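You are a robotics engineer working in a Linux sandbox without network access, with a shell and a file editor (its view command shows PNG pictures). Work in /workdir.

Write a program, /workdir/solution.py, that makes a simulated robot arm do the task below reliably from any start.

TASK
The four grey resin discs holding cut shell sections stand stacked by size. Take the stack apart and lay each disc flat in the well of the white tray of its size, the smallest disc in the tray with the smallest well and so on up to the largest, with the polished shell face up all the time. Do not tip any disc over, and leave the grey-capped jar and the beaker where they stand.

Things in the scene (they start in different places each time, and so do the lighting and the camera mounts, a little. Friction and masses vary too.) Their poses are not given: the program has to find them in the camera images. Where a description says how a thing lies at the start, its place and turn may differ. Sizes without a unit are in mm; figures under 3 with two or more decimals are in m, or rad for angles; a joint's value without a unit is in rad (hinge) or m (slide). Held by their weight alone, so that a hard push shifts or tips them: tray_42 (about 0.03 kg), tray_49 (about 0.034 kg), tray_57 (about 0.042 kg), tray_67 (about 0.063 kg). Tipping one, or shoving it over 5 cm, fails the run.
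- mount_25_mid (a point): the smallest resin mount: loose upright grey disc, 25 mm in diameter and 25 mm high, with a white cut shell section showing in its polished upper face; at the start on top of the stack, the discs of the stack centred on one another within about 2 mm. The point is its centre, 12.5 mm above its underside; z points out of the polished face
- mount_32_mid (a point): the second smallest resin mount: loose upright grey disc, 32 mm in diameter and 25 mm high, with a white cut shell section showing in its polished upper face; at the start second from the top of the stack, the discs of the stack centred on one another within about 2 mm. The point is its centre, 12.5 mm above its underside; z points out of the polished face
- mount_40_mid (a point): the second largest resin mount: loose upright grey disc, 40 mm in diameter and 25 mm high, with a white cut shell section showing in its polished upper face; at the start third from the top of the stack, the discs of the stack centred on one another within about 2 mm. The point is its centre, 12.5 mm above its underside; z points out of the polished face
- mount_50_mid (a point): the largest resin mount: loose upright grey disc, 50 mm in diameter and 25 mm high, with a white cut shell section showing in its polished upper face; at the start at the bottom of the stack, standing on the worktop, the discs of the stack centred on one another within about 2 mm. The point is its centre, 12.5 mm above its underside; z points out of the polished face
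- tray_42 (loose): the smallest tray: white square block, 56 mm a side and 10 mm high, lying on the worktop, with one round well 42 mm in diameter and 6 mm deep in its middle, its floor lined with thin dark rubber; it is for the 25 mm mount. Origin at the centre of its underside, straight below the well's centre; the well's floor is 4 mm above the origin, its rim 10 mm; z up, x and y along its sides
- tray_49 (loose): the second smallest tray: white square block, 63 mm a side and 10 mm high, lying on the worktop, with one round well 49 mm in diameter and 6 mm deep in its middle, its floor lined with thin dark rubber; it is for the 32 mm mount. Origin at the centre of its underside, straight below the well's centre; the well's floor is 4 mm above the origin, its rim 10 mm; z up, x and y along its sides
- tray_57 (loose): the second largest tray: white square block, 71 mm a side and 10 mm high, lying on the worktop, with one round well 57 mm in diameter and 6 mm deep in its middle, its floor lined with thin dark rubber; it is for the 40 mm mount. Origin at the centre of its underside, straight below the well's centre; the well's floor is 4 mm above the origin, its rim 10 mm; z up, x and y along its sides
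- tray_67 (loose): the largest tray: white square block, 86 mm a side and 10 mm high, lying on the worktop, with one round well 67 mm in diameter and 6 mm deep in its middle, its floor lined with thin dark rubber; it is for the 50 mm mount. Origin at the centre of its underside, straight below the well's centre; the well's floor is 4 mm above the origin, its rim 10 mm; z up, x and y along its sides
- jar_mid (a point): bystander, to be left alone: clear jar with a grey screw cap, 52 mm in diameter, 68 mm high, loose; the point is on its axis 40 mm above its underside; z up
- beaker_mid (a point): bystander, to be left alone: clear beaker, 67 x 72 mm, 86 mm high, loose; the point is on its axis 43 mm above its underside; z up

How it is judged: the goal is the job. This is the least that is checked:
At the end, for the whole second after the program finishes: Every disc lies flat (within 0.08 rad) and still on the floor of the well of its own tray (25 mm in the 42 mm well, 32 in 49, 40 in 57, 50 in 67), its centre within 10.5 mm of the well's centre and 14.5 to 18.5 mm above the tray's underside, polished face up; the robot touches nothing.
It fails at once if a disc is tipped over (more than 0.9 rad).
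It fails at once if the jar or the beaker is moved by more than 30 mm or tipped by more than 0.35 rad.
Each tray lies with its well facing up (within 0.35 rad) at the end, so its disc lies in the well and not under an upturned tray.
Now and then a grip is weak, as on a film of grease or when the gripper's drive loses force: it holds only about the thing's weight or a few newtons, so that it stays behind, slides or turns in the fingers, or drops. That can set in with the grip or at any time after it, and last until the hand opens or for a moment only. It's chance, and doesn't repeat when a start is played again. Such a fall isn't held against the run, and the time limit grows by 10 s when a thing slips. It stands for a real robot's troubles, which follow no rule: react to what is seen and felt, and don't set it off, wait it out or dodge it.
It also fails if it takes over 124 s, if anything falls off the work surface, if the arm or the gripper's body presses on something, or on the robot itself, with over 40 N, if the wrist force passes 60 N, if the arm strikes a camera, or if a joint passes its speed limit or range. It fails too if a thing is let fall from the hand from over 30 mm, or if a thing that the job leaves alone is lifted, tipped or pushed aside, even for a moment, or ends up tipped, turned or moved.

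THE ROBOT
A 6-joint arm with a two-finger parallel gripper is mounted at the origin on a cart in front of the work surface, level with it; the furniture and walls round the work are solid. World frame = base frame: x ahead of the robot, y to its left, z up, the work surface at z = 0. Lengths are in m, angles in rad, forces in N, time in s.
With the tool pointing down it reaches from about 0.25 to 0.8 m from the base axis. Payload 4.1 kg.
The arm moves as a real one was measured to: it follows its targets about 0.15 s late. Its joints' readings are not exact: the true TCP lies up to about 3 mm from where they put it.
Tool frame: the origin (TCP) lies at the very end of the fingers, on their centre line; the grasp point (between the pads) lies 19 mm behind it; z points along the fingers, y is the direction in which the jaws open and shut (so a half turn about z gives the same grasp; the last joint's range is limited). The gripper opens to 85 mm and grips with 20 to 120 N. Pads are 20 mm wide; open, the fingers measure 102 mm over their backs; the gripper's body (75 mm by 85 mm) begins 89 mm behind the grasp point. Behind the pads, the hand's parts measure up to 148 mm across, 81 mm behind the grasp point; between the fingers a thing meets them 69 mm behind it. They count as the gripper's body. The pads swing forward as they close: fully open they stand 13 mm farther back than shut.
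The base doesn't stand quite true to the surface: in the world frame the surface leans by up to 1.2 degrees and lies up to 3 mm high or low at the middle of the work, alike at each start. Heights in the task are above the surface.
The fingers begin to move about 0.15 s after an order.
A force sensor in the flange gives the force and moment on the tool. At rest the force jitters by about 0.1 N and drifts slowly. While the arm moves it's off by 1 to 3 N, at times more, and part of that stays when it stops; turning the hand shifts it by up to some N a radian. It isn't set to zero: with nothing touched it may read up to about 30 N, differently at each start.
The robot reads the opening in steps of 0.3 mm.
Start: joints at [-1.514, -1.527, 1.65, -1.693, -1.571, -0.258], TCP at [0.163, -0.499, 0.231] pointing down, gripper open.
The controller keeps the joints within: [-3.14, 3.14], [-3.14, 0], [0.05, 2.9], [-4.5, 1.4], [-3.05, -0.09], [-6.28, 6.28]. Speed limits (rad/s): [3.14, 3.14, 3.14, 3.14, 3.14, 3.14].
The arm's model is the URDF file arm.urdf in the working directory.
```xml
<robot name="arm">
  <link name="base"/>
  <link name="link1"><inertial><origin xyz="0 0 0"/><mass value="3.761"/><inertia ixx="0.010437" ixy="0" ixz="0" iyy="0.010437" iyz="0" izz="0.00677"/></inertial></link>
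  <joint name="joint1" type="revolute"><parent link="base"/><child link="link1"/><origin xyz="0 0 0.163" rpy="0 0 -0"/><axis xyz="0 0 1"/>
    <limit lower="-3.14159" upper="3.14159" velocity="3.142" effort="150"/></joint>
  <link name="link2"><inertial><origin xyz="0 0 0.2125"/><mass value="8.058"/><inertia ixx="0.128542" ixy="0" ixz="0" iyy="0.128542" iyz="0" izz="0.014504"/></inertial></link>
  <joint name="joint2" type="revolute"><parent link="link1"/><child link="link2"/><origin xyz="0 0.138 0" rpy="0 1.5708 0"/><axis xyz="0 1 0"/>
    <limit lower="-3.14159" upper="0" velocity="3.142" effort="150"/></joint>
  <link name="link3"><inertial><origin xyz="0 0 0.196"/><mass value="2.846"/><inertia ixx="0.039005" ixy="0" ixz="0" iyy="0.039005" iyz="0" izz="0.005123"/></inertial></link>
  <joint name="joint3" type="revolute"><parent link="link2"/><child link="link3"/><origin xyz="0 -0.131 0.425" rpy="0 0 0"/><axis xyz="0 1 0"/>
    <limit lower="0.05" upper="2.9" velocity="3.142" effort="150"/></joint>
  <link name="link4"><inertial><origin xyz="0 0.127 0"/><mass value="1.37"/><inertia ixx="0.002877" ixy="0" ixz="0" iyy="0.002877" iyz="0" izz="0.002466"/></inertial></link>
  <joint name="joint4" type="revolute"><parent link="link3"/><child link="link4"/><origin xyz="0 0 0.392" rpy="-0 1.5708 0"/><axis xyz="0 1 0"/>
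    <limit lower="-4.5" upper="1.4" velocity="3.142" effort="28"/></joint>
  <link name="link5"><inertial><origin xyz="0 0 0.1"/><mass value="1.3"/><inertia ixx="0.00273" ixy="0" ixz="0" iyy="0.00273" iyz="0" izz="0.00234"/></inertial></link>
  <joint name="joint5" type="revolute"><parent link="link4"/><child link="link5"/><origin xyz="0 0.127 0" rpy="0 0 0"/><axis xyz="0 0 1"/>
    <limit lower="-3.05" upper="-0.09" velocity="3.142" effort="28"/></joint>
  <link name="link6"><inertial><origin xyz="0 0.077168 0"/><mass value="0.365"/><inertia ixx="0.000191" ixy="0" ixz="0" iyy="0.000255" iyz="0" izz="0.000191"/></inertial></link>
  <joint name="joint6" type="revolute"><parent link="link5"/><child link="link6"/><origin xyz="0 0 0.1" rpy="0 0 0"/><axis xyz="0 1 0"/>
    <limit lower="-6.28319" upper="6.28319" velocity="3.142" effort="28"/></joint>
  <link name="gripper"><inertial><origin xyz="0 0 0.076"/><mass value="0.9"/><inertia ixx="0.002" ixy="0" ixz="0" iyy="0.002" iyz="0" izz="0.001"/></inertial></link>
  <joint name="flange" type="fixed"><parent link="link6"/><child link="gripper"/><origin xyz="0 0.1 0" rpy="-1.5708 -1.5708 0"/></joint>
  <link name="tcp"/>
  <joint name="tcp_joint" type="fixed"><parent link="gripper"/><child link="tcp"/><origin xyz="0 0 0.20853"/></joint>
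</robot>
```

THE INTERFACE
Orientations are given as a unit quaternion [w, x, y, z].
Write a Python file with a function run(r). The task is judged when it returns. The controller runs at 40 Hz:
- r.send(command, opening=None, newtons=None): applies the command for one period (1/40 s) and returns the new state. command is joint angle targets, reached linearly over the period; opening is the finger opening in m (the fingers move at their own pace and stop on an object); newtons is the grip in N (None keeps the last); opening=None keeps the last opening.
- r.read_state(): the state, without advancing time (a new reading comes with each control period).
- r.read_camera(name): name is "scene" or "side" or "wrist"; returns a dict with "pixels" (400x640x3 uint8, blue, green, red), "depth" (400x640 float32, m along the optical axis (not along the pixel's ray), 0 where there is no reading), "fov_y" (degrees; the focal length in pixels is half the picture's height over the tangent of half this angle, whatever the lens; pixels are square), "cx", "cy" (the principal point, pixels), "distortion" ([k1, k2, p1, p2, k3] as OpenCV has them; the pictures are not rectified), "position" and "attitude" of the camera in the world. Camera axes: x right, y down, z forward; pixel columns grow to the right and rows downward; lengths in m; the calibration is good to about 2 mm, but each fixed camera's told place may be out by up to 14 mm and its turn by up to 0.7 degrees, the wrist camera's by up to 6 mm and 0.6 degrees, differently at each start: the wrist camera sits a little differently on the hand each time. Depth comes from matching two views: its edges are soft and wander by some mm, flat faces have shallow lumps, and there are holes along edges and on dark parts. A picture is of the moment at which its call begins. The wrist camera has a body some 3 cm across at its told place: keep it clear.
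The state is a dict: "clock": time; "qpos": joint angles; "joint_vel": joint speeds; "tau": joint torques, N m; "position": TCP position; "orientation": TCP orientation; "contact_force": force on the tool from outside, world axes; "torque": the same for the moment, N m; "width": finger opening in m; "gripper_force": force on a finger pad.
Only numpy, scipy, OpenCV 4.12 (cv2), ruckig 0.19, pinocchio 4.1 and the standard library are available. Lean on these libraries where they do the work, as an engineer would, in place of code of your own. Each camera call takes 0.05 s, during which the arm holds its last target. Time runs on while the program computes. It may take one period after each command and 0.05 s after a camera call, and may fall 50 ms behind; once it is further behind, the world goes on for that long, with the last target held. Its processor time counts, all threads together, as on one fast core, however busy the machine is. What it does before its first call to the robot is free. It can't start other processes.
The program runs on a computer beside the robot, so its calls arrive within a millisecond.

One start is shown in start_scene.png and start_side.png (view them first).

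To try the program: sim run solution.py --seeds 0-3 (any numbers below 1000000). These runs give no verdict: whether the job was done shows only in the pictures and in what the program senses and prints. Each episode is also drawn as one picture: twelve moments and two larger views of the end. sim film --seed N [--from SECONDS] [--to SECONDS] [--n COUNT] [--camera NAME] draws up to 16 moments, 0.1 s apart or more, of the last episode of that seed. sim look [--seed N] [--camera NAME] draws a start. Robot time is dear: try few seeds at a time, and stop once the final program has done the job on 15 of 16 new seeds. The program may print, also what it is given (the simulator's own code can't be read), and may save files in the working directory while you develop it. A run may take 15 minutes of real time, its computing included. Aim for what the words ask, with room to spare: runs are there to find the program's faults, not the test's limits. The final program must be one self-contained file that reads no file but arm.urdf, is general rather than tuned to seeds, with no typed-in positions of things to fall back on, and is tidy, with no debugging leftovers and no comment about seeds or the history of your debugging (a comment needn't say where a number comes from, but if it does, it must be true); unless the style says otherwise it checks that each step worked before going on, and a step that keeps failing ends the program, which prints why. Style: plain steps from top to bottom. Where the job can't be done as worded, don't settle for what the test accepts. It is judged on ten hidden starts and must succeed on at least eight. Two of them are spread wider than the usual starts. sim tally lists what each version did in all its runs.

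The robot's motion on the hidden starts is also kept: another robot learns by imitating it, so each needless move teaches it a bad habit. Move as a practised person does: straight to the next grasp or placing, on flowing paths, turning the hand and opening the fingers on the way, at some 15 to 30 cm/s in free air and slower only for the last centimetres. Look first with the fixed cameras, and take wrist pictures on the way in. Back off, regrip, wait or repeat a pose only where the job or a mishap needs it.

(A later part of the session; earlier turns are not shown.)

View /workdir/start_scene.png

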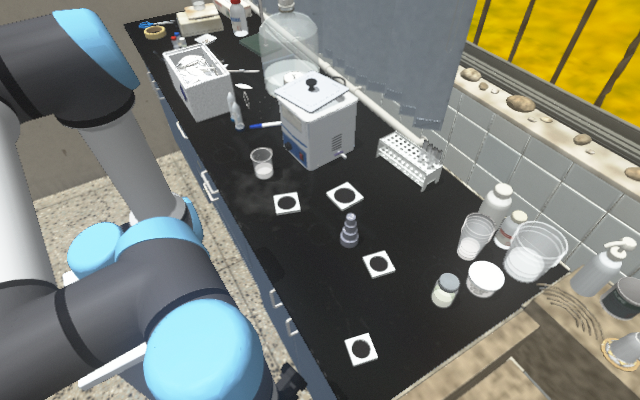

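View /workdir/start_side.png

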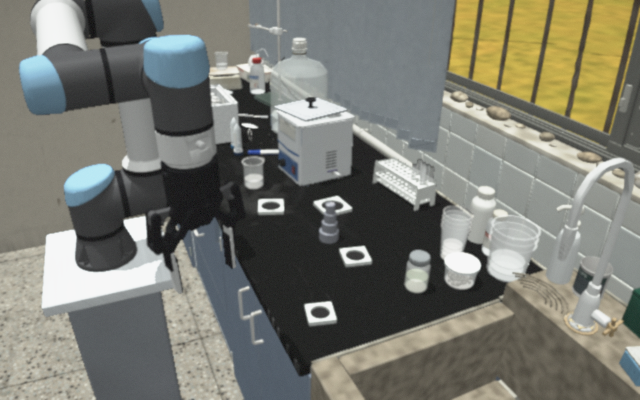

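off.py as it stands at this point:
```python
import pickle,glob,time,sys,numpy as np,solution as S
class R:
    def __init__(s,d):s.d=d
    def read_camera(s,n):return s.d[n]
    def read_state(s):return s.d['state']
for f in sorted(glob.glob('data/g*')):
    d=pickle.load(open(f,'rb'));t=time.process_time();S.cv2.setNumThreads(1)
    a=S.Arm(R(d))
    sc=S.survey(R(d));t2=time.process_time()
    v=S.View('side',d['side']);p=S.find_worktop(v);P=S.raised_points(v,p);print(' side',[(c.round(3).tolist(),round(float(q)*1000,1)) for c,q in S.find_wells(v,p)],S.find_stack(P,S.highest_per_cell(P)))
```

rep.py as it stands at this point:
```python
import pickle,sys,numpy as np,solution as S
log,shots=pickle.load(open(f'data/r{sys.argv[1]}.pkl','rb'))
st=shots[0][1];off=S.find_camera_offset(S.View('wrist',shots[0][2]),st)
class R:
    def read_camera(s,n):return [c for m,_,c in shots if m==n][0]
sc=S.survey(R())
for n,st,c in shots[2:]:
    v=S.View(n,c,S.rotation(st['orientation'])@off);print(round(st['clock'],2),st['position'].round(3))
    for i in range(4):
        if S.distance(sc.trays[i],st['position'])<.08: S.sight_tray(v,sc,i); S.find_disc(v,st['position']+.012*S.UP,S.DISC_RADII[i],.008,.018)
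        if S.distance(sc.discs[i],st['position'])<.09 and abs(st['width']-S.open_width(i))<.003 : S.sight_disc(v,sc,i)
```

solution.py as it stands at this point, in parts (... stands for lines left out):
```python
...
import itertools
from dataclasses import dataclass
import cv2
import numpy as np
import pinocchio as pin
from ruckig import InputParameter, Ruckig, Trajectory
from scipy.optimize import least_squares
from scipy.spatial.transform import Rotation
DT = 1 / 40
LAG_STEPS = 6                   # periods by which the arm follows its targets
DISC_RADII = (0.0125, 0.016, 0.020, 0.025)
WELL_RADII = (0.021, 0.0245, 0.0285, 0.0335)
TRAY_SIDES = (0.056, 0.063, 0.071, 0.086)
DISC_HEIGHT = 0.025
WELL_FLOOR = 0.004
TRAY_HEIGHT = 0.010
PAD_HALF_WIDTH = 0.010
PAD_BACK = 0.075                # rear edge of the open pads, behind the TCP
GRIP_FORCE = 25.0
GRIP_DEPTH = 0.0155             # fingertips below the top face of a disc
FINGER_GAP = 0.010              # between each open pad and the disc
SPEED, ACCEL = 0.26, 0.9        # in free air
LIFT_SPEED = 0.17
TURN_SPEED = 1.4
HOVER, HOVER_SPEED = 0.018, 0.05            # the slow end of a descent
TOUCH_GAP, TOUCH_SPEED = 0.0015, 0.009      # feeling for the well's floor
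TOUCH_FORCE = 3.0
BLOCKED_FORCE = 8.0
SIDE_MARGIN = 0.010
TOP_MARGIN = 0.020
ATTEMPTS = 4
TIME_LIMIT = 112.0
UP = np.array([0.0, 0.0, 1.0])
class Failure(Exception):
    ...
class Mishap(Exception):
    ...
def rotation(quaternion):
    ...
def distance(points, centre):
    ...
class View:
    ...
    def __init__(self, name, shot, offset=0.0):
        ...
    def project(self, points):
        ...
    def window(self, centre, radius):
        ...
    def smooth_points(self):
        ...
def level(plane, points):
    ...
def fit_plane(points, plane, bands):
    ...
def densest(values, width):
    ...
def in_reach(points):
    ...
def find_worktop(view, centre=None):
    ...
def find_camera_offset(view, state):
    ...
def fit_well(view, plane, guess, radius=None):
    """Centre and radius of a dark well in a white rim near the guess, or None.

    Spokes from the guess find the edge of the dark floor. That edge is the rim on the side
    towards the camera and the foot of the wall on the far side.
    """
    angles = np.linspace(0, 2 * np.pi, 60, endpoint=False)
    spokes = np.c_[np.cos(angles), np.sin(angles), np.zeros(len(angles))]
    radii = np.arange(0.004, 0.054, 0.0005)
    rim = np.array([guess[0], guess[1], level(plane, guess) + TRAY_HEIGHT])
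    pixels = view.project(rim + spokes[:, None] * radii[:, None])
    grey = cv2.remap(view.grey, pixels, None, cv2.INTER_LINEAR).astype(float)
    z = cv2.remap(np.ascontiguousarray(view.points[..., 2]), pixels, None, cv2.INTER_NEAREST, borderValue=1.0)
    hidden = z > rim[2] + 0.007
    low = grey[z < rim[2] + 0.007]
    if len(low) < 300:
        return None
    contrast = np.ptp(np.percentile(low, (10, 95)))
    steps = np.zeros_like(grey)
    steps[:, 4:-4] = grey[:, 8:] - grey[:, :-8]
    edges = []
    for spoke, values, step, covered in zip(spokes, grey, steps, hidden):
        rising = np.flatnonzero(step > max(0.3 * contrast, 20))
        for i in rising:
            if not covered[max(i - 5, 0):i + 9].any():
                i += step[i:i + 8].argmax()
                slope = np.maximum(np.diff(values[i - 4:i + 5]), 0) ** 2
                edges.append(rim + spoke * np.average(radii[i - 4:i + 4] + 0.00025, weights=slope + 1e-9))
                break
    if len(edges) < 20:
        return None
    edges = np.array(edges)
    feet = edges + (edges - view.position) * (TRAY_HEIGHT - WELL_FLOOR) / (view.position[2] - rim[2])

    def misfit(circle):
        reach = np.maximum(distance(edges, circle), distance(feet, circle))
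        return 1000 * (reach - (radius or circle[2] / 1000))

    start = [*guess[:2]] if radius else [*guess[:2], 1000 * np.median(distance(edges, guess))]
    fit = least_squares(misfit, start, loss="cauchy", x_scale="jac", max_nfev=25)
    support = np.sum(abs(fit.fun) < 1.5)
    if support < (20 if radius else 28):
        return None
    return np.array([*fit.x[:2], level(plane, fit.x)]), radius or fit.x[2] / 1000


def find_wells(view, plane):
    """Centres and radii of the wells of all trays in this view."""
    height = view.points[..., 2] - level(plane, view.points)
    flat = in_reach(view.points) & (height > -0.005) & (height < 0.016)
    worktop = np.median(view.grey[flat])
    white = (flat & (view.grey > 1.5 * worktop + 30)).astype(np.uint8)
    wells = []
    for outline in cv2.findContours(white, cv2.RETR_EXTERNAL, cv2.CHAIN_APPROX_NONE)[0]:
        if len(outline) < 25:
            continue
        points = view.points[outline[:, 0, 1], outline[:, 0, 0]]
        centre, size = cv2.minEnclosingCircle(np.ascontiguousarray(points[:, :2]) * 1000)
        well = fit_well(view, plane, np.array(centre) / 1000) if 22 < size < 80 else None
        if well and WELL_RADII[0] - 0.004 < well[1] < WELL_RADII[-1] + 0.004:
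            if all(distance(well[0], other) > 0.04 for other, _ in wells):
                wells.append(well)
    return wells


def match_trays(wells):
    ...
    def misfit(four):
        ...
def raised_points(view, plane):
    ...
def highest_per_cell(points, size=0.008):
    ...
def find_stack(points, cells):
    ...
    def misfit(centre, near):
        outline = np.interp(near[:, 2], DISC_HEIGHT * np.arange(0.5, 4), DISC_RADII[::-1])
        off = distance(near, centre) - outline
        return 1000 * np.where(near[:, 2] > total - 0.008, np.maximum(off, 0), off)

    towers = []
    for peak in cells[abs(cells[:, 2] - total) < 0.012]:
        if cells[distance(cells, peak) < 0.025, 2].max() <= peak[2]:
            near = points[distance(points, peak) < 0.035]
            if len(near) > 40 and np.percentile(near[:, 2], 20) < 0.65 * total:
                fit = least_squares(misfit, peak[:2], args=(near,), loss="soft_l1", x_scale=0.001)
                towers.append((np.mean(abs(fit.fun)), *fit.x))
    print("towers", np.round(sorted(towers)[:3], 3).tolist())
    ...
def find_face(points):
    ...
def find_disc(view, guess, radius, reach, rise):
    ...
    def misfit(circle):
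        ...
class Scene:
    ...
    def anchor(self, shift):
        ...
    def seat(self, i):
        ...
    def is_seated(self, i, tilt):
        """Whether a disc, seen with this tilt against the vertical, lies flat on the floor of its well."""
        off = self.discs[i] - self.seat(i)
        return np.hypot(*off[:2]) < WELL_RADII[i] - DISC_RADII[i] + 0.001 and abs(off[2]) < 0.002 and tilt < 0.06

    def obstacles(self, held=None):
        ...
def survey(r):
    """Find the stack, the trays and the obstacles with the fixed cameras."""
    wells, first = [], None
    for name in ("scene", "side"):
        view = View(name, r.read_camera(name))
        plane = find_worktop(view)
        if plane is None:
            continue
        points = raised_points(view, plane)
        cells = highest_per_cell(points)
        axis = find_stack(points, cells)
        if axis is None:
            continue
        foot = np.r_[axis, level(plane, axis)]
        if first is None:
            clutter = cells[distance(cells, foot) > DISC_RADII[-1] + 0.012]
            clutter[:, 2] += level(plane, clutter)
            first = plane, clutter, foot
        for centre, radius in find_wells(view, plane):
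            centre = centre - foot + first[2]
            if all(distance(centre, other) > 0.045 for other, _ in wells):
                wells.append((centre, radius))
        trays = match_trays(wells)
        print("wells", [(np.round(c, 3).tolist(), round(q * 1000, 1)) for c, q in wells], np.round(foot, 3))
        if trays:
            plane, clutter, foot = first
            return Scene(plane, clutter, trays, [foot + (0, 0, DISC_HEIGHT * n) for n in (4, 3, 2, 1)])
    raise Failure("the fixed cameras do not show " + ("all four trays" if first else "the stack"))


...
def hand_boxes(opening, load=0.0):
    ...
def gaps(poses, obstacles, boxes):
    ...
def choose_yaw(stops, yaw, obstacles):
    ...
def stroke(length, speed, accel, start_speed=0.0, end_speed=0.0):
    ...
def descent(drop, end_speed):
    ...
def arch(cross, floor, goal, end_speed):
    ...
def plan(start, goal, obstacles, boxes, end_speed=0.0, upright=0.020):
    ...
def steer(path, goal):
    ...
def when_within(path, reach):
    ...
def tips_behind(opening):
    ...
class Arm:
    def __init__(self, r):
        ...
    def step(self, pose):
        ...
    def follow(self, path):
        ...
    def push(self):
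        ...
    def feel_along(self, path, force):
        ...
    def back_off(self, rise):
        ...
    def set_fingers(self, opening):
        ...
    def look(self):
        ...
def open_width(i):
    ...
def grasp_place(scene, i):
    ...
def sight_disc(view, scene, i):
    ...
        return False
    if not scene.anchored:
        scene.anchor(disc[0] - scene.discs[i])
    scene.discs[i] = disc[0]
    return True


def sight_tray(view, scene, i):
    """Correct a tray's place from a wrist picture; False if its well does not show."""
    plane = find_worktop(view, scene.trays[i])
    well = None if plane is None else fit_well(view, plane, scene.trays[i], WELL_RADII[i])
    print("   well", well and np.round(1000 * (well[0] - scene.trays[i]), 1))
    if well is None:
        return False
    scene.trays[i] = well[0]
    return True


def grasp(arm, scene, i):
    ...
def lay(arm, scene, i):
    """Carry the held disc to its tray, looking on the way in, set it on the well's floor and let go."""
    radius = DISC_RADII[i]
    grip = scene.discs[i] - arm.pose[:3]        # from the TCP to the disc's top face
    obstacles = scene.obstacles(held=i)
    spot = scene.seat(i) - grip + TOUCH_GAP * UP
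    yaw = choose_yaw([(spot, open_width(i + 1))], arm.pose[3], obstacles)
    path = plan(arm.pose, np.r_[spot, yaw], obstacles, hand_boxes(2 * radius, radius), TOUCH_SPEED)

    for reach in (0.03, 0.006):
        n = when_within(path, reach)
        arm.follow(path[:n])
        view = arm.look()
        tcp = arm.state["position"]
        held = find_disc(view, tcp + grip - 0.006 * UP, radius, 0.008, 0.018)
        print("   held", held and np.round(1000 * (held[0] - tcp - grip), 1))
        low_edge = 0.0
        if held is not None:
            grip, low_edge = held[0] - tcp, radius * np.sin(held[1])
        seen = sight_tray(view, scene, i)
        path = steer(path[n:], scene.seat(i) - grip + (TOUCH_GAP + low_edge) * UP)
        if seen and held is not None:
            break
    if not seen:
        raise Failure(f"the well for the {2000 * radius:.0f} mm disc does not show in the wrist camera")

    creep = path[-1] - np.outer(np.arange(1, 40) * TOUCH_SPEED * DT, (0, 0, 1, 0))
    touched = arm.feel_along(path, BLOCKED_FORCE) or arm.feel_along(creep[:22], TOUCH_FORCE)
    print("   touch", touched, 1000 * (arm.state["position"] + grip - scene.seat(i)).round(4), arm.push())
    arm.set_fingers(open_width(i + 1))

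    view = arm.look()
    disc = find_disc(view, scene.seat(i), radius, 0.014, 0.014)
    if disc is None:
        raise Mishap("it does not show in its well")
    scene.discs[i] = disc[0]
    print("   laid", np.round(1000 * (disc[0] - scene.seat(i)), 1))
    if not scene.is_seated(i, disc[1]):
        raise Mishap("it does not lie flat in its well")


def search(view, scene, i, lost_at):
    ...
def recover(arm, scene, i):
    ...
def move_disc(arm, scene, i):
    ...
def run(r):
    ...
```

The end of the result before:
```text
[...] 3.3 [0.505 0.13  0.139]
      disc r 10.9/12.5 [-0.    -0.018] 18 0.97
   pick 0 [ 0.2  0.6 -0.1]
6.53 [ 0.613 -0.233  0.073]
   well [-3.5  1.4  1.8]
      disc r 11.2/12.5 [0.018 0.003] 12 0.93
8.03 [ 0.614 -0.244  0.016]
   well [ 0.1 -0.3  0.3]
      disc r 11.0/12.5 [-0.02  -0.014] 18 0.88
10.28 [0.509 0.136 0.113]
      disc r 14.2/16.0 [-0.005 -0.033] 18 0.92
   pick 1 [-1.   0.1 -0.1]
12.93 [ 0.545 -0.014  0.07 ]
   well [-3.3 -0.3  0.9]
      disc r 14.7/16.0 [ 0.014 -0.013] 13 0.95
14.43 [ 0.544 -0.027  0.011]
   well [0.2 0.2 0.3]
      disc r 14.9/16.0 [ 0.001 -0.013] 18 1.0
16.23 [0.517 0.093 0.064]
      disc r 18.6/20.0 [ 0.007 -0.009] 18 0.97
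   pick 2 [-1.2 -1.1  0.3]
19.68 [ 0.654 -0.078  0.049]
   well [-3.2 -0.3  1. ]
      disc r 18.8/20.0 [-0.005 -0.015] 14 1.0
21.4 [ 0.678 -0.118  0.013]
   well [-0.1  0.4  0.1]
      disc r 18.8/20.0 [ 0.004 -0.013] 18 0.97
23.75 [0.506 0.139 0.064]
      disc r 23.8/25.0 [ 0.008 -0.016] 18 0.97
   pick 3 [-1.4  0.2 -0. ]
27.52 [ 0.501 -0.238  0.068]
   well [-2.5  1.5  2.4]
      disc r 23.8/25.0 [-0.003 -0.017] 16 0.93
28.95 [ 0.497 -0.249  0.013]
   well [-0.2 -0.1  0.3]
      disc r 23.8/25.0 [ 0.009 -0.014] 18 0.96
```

```bash
cd /workdir; python3 - <<'E'
s=open('solution.py').read()
s=s.replace("max(0.3 * contrast, 20)","max(0.22 * contrast, 20)")
s=s.replace("""                towers.append((np.mean(abs(fit.fun)), *fit.x))
""","""                top = near[near[:, 2] > total - DISC_HEIGHT]
                if np.percentile(distance(top, fit.x), 75) < DISC_RADII[0] + 0.004:
                    towers.append((np.mean(abs(fit.fun)), *fit.x))
""")
s=s.replace("tilt < 0.06","tilt < 0.07")
open('solution.py','w').write(s)
E
OMP_NUM_THREADS=1 python3 off.py | grep -v ^wells
cat > dbg.py <<'E'
import pickle,glob,numpy as np,solution as S,cv2
rows=[]
for f in sorted(glob.glob('data/g*'))[3:5]:
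    d=pickle.load(open(f,'rb'))
    v=S.View('side',d['side']);p=S.find_worktop(v)
    h=v.points[...,2]-S.level(p,v.points);flat=S.in_reach(v.points)&(h>-.005)&(h<.016);w=flat&(v.grey>1.5*np.median(v.grey[flat])+30)
    im=d['side']['pixels'].copy();a=im.copy();a[w]=(0,255,0);a[h>.017,2]=255
    rows.append(cv2.resize(np.hstack([im[180:320,230:460],a[180:320,230:460]]),None,fx=3,fy=3,interpolation=0))
cv2.imwrite('m.png',np.vstack(rows))
E
python3 dbg.py
```

View /workdir/m.png

```text
towers [[1.012, 0.582, -0.278], [2.695, 0.473, 0.498]]
towers [[1.75, 0.597, -0.276]]
 side [([0.498, -0.386, 0.009], 20.2), ([0.488, -0.071, 0.007], 26.7)] [ 0.59657043 -0.2758997 ]
towers [[1.502, 0.513, 0.143]]
towers [[2.359, 0.638, -0.338], [2.706, 0.512, 0.134]]
 side [([0.503, -0.256, -0.004], 31.6), ([0.619, -0.252, -0.004], 19.8), ([0.684, -0.124, -0.006], 26.8), ([0.551, -0.033, -0.007], 23.1)] [ 0.63825146 -0.33844827]
towers [[1.467, 0.575, -0.051]]
towers [[2.146, 0.582, -0.051], [2.92, 0.658, -0.373]]
 side [([0.57, -0.311, 0.0], 32.4), ([0.444, -0.215, 0.0], 20.1), ([0.433, -0.046, -0.001], 27.2), ([0.574, 0.053, -0.002], 22.8)] [ 0.58243065 -0.05099914]
towers [[0.934, 0.373, -0.25]]
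towers [[1.642, 0.378, -0.252], [2.458, 0.61, -0.406]]
 side [([0.577, -0.188, -0.003], 20.4), ([0.681, -0.15, -0.003], 23.5), ([0.595, -0.008, -0.007], 26.3), ([0.491, 0.162, -0.012], 30.4)] [ 0.37756574 -0.25188207]
towers [[0.98, 0.537, -0.135]]
towers [[1.894, 0.528, -0.135], [2.52, 0.631, -0.413]]
 side [([0.42, -0.201, 0.015], 23.6), ([0.668, -0.207, 0.017], 27.2), ([0.544, 0.016, 0.014], 19.2), ([0.429, 0.128, 0.012], 31.2)] [ 0.52836682 -0.13485845]
towers [[1.314, 0.672, -0.137]]
towers [[2.17, 0.677, -0.137]]
 side [([0.428, -0.298, 0.012], 23.2), ([0.441, -0.06, 0.01], 31.1)] [ 0.67696303 -0.13711352]
```

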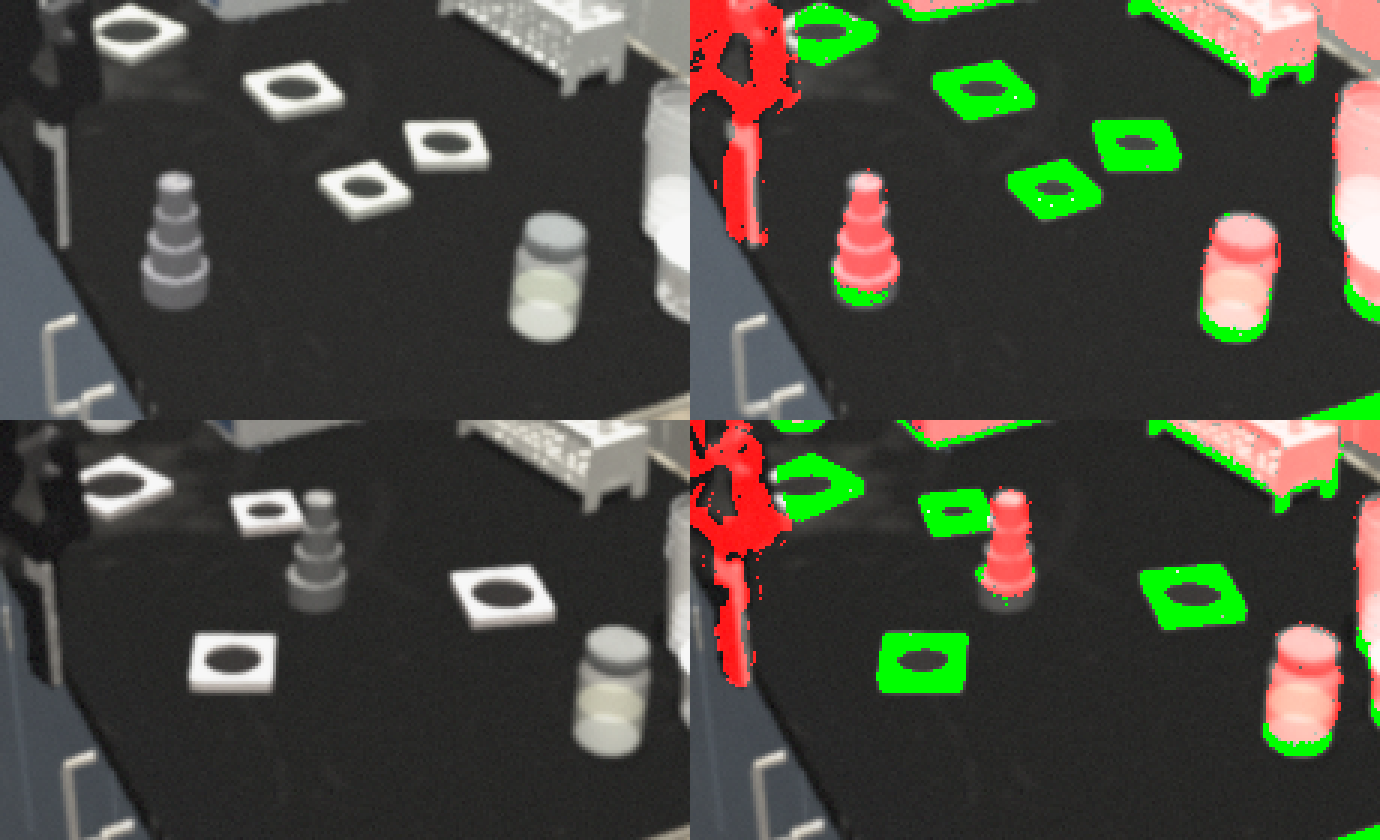

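```bash
cd /workdir; python3 - <<'E'
s=open('solution.py').read()
s=s.replace("axis = find_stack(points, cells)","axis = find_stack(points, cells if first is None else cells[distance(cells, first[2]) < 0.06])")
s=s.replace("cv2.findContours(white, cv2.RETR_EXTERNAL","cv2.findContours(white, cv2.RETR_LIST")
s=s.replace("if 22 < size < 80","if 15 < size < 80")
s=s.replace("""    print("   laid",""","""    sight_tray(view, scene, i)
    print("   laid",""")
open('solution.py','w').write(s)
E
OMP_NUM_THREADS=1 python3 off.py | grep  ^wells;  cat solution.py rec.py > dev.py; time sim run dev.py --seeds 2-5 | grep -v "disc r"
```

```text
wells [([0.482, -0.388, 0.003], np.float64(20.8)), ([0.474, -0.072, 0.001], np.float64(28.0)), ([0.45, 0.078, 0.0], np.float64(23.9)), ([0.634, 0.085, 0.001], np.float64(32.1))] [ 0.582 -0.278  0.003]
wells [([0.505, -0.248, -0.001], np.float64(33.3)), ([0.622, -0.243, -0.0], np.float64(20.8)), ([0.686, -0.114, -0.001], np.float64(28.1)), ([0.553, -0.024, -0.003], np.float64(23.8))] [ 0.513  0.143 -0.005]
wells [([0.565, -0.308, 0.01], np.float64(33.3)), ([0.439, -0.213, 0.009], np.float64(20.6)), ([0.428, -0.042, 0.006], np.float64(28.0)), ([0.57, 0.058, 0.004], np.float64(24.0))] [ 0.575 -0.051  0.006]
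wells [([0.571, -0.184, -0.004], np.float64(20.8)), ([0.675, -0.145, -0.004], np.float64(24.4)), ([0.589, -0.001, -0.007], np.float64(28.1)), ([0.483, 0.171, -0.011], np.float64(32.9))] [ 0.373 -0.25  -0.004]
wells [([0.429, -0.202, 0.004], np.float64(24.1)), ([0.677, -0.206, 0.004], np.float64(28.0)), ([0.553, 0.017, -0.0], np.float64(20.6)), ([0.437, 0.128, -0.003], np.float64(32.8))] [ 0.537 -0.135  0.003]
wells [([0.425, -0.3, 0.012], np.float64(24.3)), ([0.436, -0.06, 0.009], np.float64(33.1)), ([0.433, 0.097, 0.006], np.float64(27.9)), ([0.637, -0.005, 0.01], np.float64(20.7))] [ 0.672 -0.137  0.012]
seed 2: ran (28.13 s, 0.28 s of it while the program computed)
  peaks (forces smoothed over 0.04 s; joint_speed as a share of its limit): {'wrist_N': 11.45, 'joint_speed': 0.19}
  printed:
    rec 04403
    towers [[0.988, 0.583, -0.278], [3.798, 0.471, 0.496]]
    wells [([0.482, -0.388, 0.003], np.float64(20.9)), ([0.474, -0.072, 0.001], np.float64(27.9)), ([0.45, 0.078, 0.0], np.float64(24.0)), ([0.634, 0.085, 0.001], np.float64(32.2))] [ 0.583 -0.278  0.003]
          yaw turn 0.00 room 0.063
       pick 0 [  3.8 -13.1  -1.1]
       pick 0 [0.2 0.2 0.5]
       width 0.02277 25.94400249654427
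          yaw turn 0.00 room 0.025
       held [0.  0.3 0.1]
       well [-0.   0.7  2.1]
       touch True [ 0.1 -0.1 -0.1] 8.149629132407211
       well [1.1 0.5 0. ]
       laid [-1.4 -0.3 -0. ]
    25 mm disc: lies in its well, 1.4 mm off centre
          yaw turn 0.00 room 0.063
       pick 1 None
       pick 1 [0.6 1.6 0.6]
       width 0.030015 25.844293548725545
          yaw turn 0.00 room 0.039
       held [-0.   0.4 -0.1]
       well None
       held [-0.4 -0.  -0. ]
       well [ 0.3  0.1 -2.4]
       touch True [ 0.1 -0.  -0.1] 12.46898844243291
       well [ 0.3 -0.1  0.1]
       laid [-0.1  0.2  0. ]
    32 mm disc: lies in its well, 0.2 mm off centre
          yaw turn 0.00 room 0.063
       pick 2 [-0.4  1.5  0.7]
       width 0.03795 25.904530551852076
          yaw turn 0.00 room inf
       held [ 0.2 -0.1 -0.2]
       well [-0.3  0.3 -0.9]
       touch True [ 0.1 -0.1 -0.1] 11.99820800511013
       well [0.6 0.2 0.1]
       laid [-0.2 -0.3 -0. ]
    40 mm disc: lies in its well, 0.4 mm off centre
          yaw turn 0.00 room 0.063
       pick 3 [0.9 0.6 0.6]
       width 0.047955 27.20243013610343
          yaw turn -0.09 room 0.021
       held [ 0.2 -0.2 -0.3]
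       well None
       held [ 0.2 -0.   0. ]
       well [ 0.9  1.2 -3. ]
       touch True [0.1 0.  0. ] 8.10047949221996
       well [0.1 0.1 0.1]
       laid [-0.3 -0.  -0. ]
    50 mm disc: lies in its well, 0.3 mm off centre
seed 3: ran (28.67 s, 0.19 s of it while the program computed)
  peaks (forces smoothed over 0.04 s; joint_speed as a share of its limit): {'wrist_N': 12.24, 'joint_speed': 0.2}
  printed:
    rec 57871
    towers [[0.91, 0.373, -0.25]]
    wells [([0.571, -0.184, -0.004], np.float64(20.8)), ([0.675, -0.145, -0.004], np.float64(24.4)), ([0.589, -0.001, -0.007], np.float64(28.1)), ([0.483, 0.171, -0.012], np.float64(32.9))] [ 0.373 -0.25  -0.004]
          yaw turn 0.00 room inf
       pick 0 [-4.1 -4.3  6.9]
       pick 0 None
       width 0.02277 25.959986922098324
          yaw turn 0.00 room 0.063
       held [ 0.2  0.3 -1.2]
       well [ 1.9 -0.5 -1.1]
       touch True [ 0.1 -0.  -0.7] 8.789122926480768
       well [-0.4  0.1 -0.1]
       laid [ 0.3 -0.1 -0.3]
    25 mm disc: lies in its well, 0.4 mm off centre
          yaw turn 0.00 room inf
       pick 1 [ 2.   0.8 -0.8]
       width 0.030015 25.10496707400307
          yaw turn 0.00 room 0.022
       held [ 0.3  0.  -0.3]
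       well [ 1.2 -0.8 -1.5]
       touch True [ 0.  -0.  -0.4] 5.9982584965532775
       well [ 0.2  0.1 -0.1]
       laid [-0.3  0.2 -0.3]
    32 mm disc: lies in its well, 0.3 mm off centre
          yaw turn 0.00 room inf
       pick 2 [ 0.9  1.  -0.8]
       width 0.03795 24.556716084480286
          yaw turn 0.00 room 0.098
       held [ 0.1 -0.2 -0.4]
       well [ 1.6 -1.1 -0.4]
       touch True [ 0.1 -0.  -0.5] 9.259917710211466
       well [ 0.6  0.5 -0.1]
       laid [-0.3 -0.3 -0.3]
    40 mm disc: lies in its well, 0.4 mm off centre
          yaw turn 0.00 room inf
       pick 3 [ 0.5  0.  -0.7]
       width 0.048299999999999996 24.644781947135925
          yaw turn 0.26 room 0.018
       held [ 0.2 -0.1 -0.4]
       well [ 2.8 -2.3  0.8]
       touch True [ 0.1  0.  -0.4] 12.42406160731013
       well [ 0.4  0.8 -0.2]
       laid [-0.2 -0.6 -0.2]
    50 mm disc: lies in its well, 0.6 mm off centre
seed 4: ran (25.81 s, 0.28 s of it while the program computed)
  peaks (forces smoothed over 0.04 s; joint_speed as a share of its limit): {'wrist_N': 13.23, 'joint_speed': 0.22}
  printed:
    rec 92903
    towers [[1.814, 0.574, -0.052], [2.701, 0.467, 0.488]]
    wells [([0.565, -0.308, 0.01], np.float64(33.3)), ([0.439, -0.213, 0.009], np.float64(20.7)), ([0.428, -0.042, 0.006], np.float64(28.1)), ([0.569, 0.058, 0.004], np.float64(24.0))] [ 0.574 -0.052  0.006]
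          yaw turn 0.00 room 0.050
       pick 0 [10.8  1.9 -6.2]
       pick 0 None
       width 0.02277 25.964030351751717
          yaw turn 0.00 room inf
       held [ 0.3 -0.4 -0.5]
       well [-1.2 -3.  -0.7]
       touch True [ 0.1 -0.1 -0.3] 13.159736504109219
       well [-0.1  0.2  0.1]
       laid [ 0.1 -0.  -0.2]
    25 mm disc: lies in its well, 0.1 mm off centre
          yaw turn 0.00 room 0.050
       pick 1 None
       pick 1 [ 0.3 -1.2 -0.2]
       width 0.030015 25.633948361501098
          yaw turn 0.00 room 0.034
       held [ 0.5 -0.2 -0.3]
       well None
       held [0.  0.  0.1]
       well [-0.2 -4.   0. ]
       touch True [ 0.2 -0.  -0.2] 10.618837871007674
       well [-0.  -0.2  0.1]
       laid [ 0.1  0.4 -0.2]
    32 mm disc: lies in its well, 0.4 mm off centre
          yaw turn 0.00 room 0.046
       pick 2 [-0.6 -0.7 -0.2]
       width 0.03795 25.52142026805086
          yaw turn 0.00 room inf
       held [ 0.3 -0.4 -0.3]
       well [-0.5 -2.9 -0.5]
       touch True [ 0.1 -0.  -0.2] 14.206787823233235
       well [-0.3 -0.1  0.1]
       laid [ 0.4  0.2 -0.1]
    40 mm disc: lies in its well, 0.4 mm off centre
          yaw turn 0.00 room 0.046
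       pick 3 [-0.2 -1.8 -0.2]
       width 0.047955 26.41173999115381
          yaw turn 0.00 room 0.028
       held [ 0.3  0.  -0.4]
       well [-2.1 -2.8 -0.4]
       touch True [ 0. -0. -0.] 8.00516463039461
       well [ 0.1 -0.1  0.2]
       laid [ 0.1  0.2 -0.2]
    50 mm disc: lies in its well, 0.2 mm off centre
seed 5: ran (28.48 s, 0.33 s of it while the program computed)
  peaks (forces smoothed over 0.04 s; joint_speed as a share of its limit): {'wrist_N': 13.31, 'joint_speed': 0.25}
  printed:
    rec 01995
    towers [[0.992, 0.538, -0.136], [2.333, 0.478, 0.486]]
    wells [([0.429, -0.202, 0.004], np.float64(24.1)), ([0.677, -0.206, 0.004], np.float64(27.9)), ([0.553, 0.017, -0.0], np.float64(20.6)), ([0.437, 0.128, -0.003], np.float64(32.7))] [ 0.538 -0.136  0.003]
          yaw turn 0.00 room 0.034
       pick 0 [-2.2  0.3 -2.6]
       pick 0 None
       width 0.02277 25.938742154289685
          yaw turn 0.00 room 0.049
       held [0.  0.8 0. ]
       well None
       held [-0.2 -0.  -0.1]
       well [1.6 1.7 0.7]
       touch True [ 0.1 -0.  -0. ] 8.859944777015357
       well [ 0.4 -0.4  0.2]
       laid [-0.2  0.7 -0.1]
    25 mm disc: lies in its well, 0.8 mm off centre
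          yaw turn 0.00 room 0.034
       pick 1 [-0.6  2.5  0.3]
       width 0.030015 25.49789505894296
          yaw turn 0.00 room 0.040
    32 mm disc: it slipped out of the fingers at 9.9 s
       search None (array([ 0.53391836, -0.13474339,  0.07535872]), np.float64(0.016409612603433592))
       well [-0.1  2.1  0.1]
          yaw turn 0.00 room 0.033
       pick 1 [-0.1  0.1  0.1]
       width 0.030015 25.49612306873314
          yaw turn 0.00 room 0.040
       held [-0.2  0.6 -0.3]
       well [ 0.2  0.4 -0.2]
       touch True [ 0.2 -0.1 -0.2] 13.710478596821803
       well [ 0.3 -0.1  0. ]
       laid [-0.   0.  -0.1]
    32 mm disc: lies in its well, 0.0 mm off centre
          yaw turn 0.00 room 0.032
       pick 2 [-0.   2.5  0.1]
       width 0.03795 25.430931549271918
          yaw turn 0.00 room 0.060
       held [-0.1  0.6 -0.3]
       well [0.5 0.6 0.2]
       touch True [ 0.  -0.  -0.1] 3.8453339029729254
       well [0.2 0.5 0.2]
       laid [-0.2 -0.4 -0. ]
    40 mm disc: lies in its well, 0.4 mm off centre
          yaw turn 0.00 room 0.032
       pick 3 [-1.2  4.   0.2]
       width 0.047955 26.062738001346588
          yaw turn 0.00 room 0.064
       held [ 0.2 -0.1 -0.4]
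       well None
       held [-0.1  0.  -0.1]
       well [2.8 2.2 1. ]
       touch True [ 0.2  0.  -0.3] 14.245612836614857
       well [-0.3  0.   0.1]
       laid [ 0.3  0.2 -0.1]
    50 mm disc: lies in its well, 0.4 mm off centre
seed 2 drawn, picture: /workdir/pics/film_12_2.png
seed 3 drawn, picture: /workdir/pics/film_12_3.png
seed 4 drawn, picture: /workdir/pics/film_12_4.png
seed 5 drawn, picture: /workdir/pics/film_12_5.png
4 run

real	1m24.157s
user	0m0.034s
sys	0m0.018s
```

```bash
cd /workdir; python3 rep.py 92903 | head -24;python3 rep.py 57871 | head -12; python3 plot.py 01995 0 15
```

View /workdir/m.png

View /workdir/m2.png

```text
towers [[1.814, 0.574, -0.052], [2.701, 0.467, 0.488]]
wells [([0.565, -0.308, 0.01], np.float64(33.3)), ([0.439, -0.213, 0.009], np.float64(20.7)), ([0.428, -0.042, 0.006], np.float64(28.1)), ([0.569, 0.058, 0.004], np.float64(24.0))] [ 0.574 -0.052  0.006]
2.78 [ 0.51  -0.123  0.144]
3.16 [ 0.567 -0.066  0.126]
      disc r 10.7/12.5 [0.084 0.036] 9 0.95
   pick 0 None
5.81 [ 0.471 -0.186  0.069]
   well [ 9.7 -1.1 -6.9]
      disc r 10.9/12.5 [ 0.026 -0.014] 11 0.91
7.46 [ 0.448 -0.213  0.015]
   well [-0.2  0.2  0.1]
      disc r 11.5/12.5 [-0.003 -0.008] 18 0.98
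8.91 [ 0.563 -0.078  0.1  ]
      disc r 14.4/16.0 [ 0.003 -0.011] 8 0.96
   pick 1 None
9.11 [ 0.58  -0.057  0.101]
      disc r 14.3/16.0 [ 0.015 -0.018] 18 0.89
   pick 1 [11.   0.7 -6.4]
11.18 [0.582 0.027 0.072]
   well None
      disc r 14.8/16.0 [0.009 0.004] 14 0.93
11.38 [0.581 0.052 0.056]
   well [-0.4 -2.9  0.2]
      disc r 14.7/16.0 [ 0.005 -0.029] 13 0.95
towers [[0.91, 0.373, -0.25]]
wells [([0.571, -0.184, -0.004], np.float64(20.8)), ([0.675, -0.145, -0.004], np.float64(24.4)), ([0.589, -0.001, -0.007], np.float64(28.1)), ([0.483, 0.171, -0.012], np.float64(32.9))] [ 0.373 -0.25  -0.004]
1.69 [ 0.312 -0.323  0.157]
2.04 [ 0.353 -0.273  0.136]
      disc r 10.6/12.5 [0.019 0.008] 9 0.78
   pick 0 None
4.62 [ 0.535 -0.199  0.071]
   well [-2.8 -5.4  5.9]
      disc r 11.2/12.5 [ 0.001 -0.002] 11 0.95
6.29 [ 0.568 -0.189  0.016]
   well [ 0.4  0.9 -0.1]
      disc r 11.2/12.5 [0.015 0.004] 18 0.99
```

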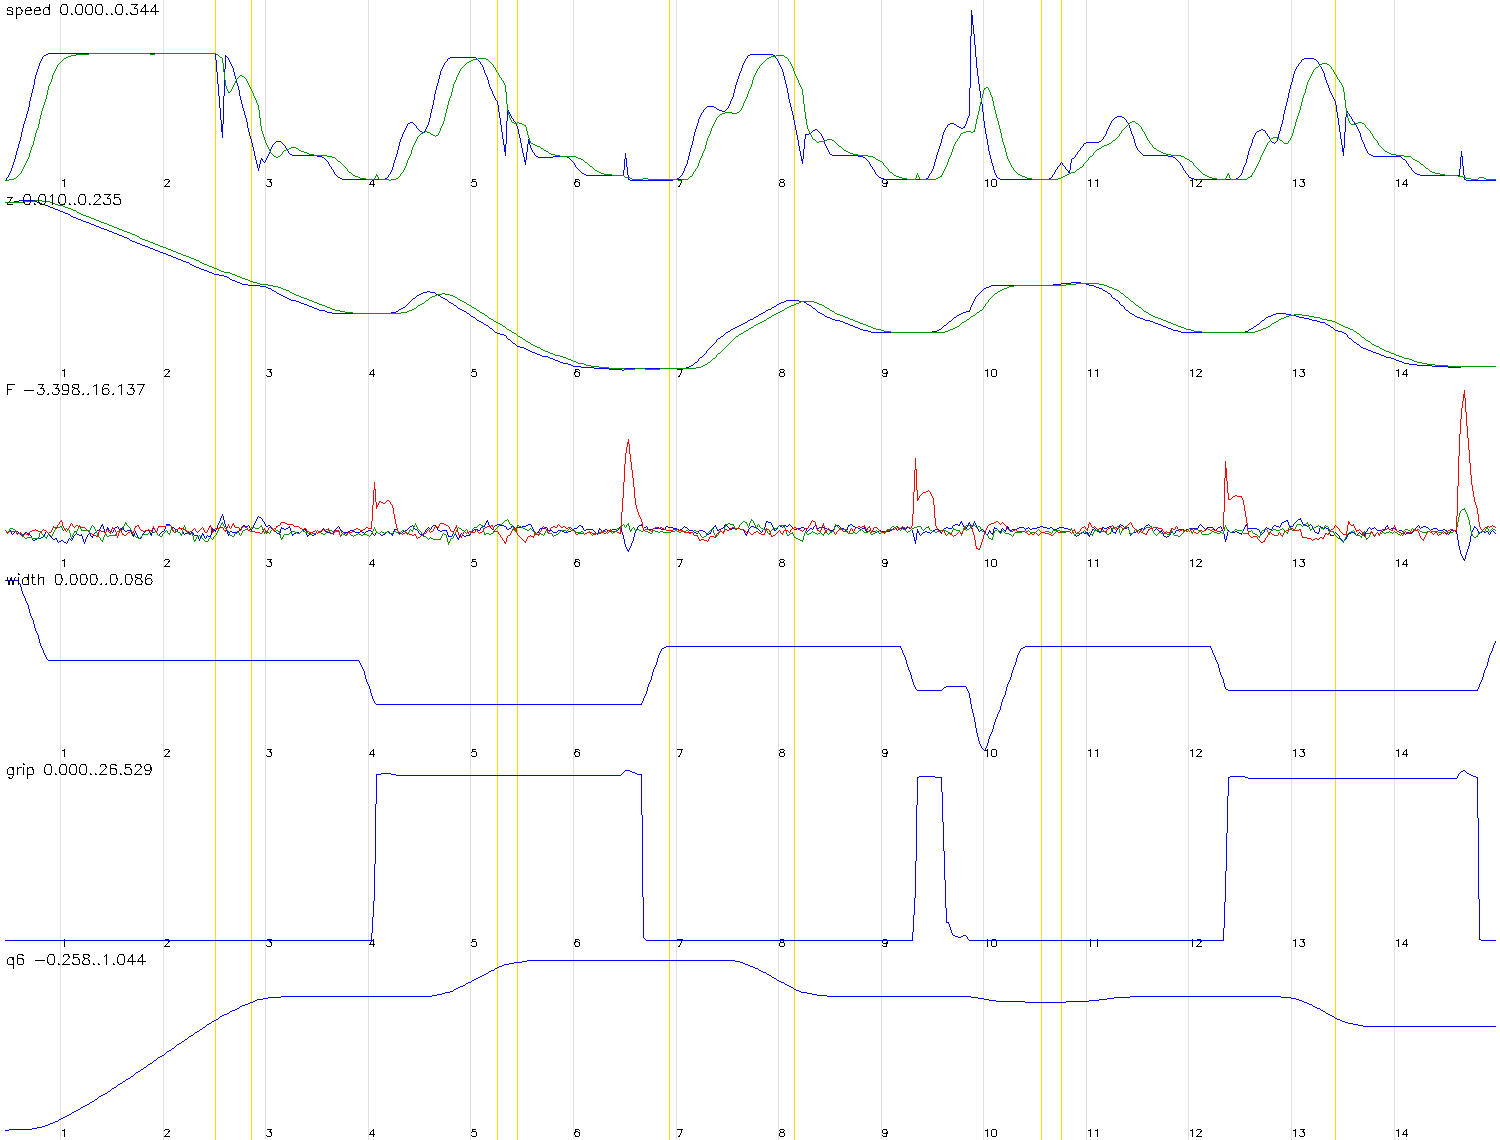

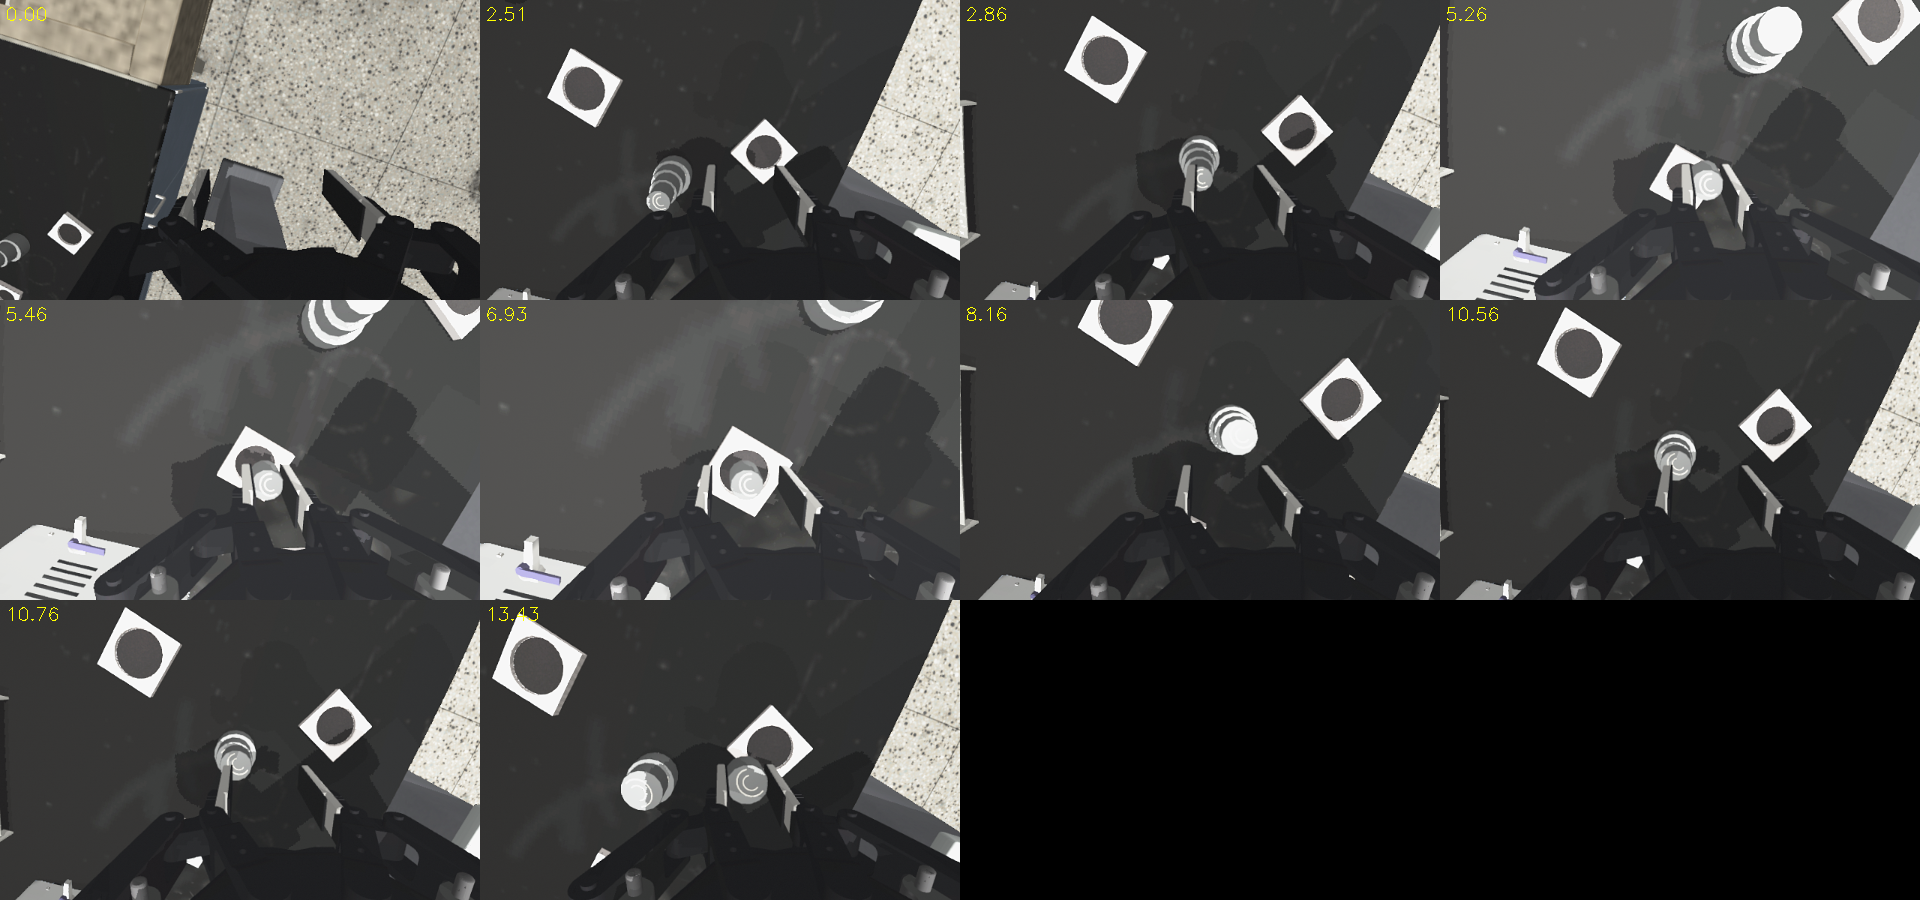

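```bash
cd /workdir; cat > dbg.py <<'E'
import pickle,glob,numpy as np,solution as S,cv2
def views():
    for f in sorted(glob.glob('data/g*')): yield pickle.load(open(f,'rb'))['scene']
    for f in sorted(glob.glob('data/r*')): yield [c for n,_,c in pickle.load(open(f,'rb'))[1] if n=='scene'][0]
for c in views():
    v=S.View('scene',c);p=S.find_worktop(v);P=S.raised_points(v,p);C=S.highest_per_cell(P)
    a=S.find_stack(P,C);o=[]
    for c in (a,np.array([.473,.49])):
        N=P[S.distance(P,c)<.035];d=c-v.position[:2];d/=np.linalg.norm(d);lat=(N[:,:2]-c)@[-d[1],d[0]]
        o.append([round(1000*np.ptp(lat[(N[:,2]>lo)&(N[:,2]<lo+.025)])) for lo in(0.005,.025,.05,.075)])
        px=v.project(np.array([[*c,S.level(p,c)+h] for h in np.linspace(.02,.08,12)])[None]);o.append(round(float(np.median(cv2.remap(v.grey,px,None,1))/np.percentile(v.grey,98)),2))
    print(o)
E
python3 dbg.py | grep -v towers
```

```text
[[47, 41, 28, 24], 0.33, [25, 19, 21, 21], 0.62]
[[42, 40, 27, 18], 0.43, [20, 17, 18, 14], 0.69]
[[44, 38, 29, 17], 0.32, [25, 22, 20, 19], 0.58]
[[46, 41, 30, 23], 0.38, [24, 24, 17, 19], 0.64]
[[46, 39, 27, 21], 0.34, [27, 22, 20, 19], 0.62]
[[47, 42, 29, 20], 0.37, [26, 25, 21, 17], 0.69]
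[[44, 40, 29, 21], 0.35, [22, 19, 21, 22], 0.62]
[[46, 40, 31, 24], 0.34, [24, 21, 20, 17], 0.62]
[[42, 37, 25, 15], 0.43, [23, 18, 16, 15], 0.7]
[[48, 43, 30, 23], 0.38, [31, 23, 18, 18], 0.64]
[[46, 38, 26, 17], 0.33, [30, 24, 20, 20], 0.58]
```

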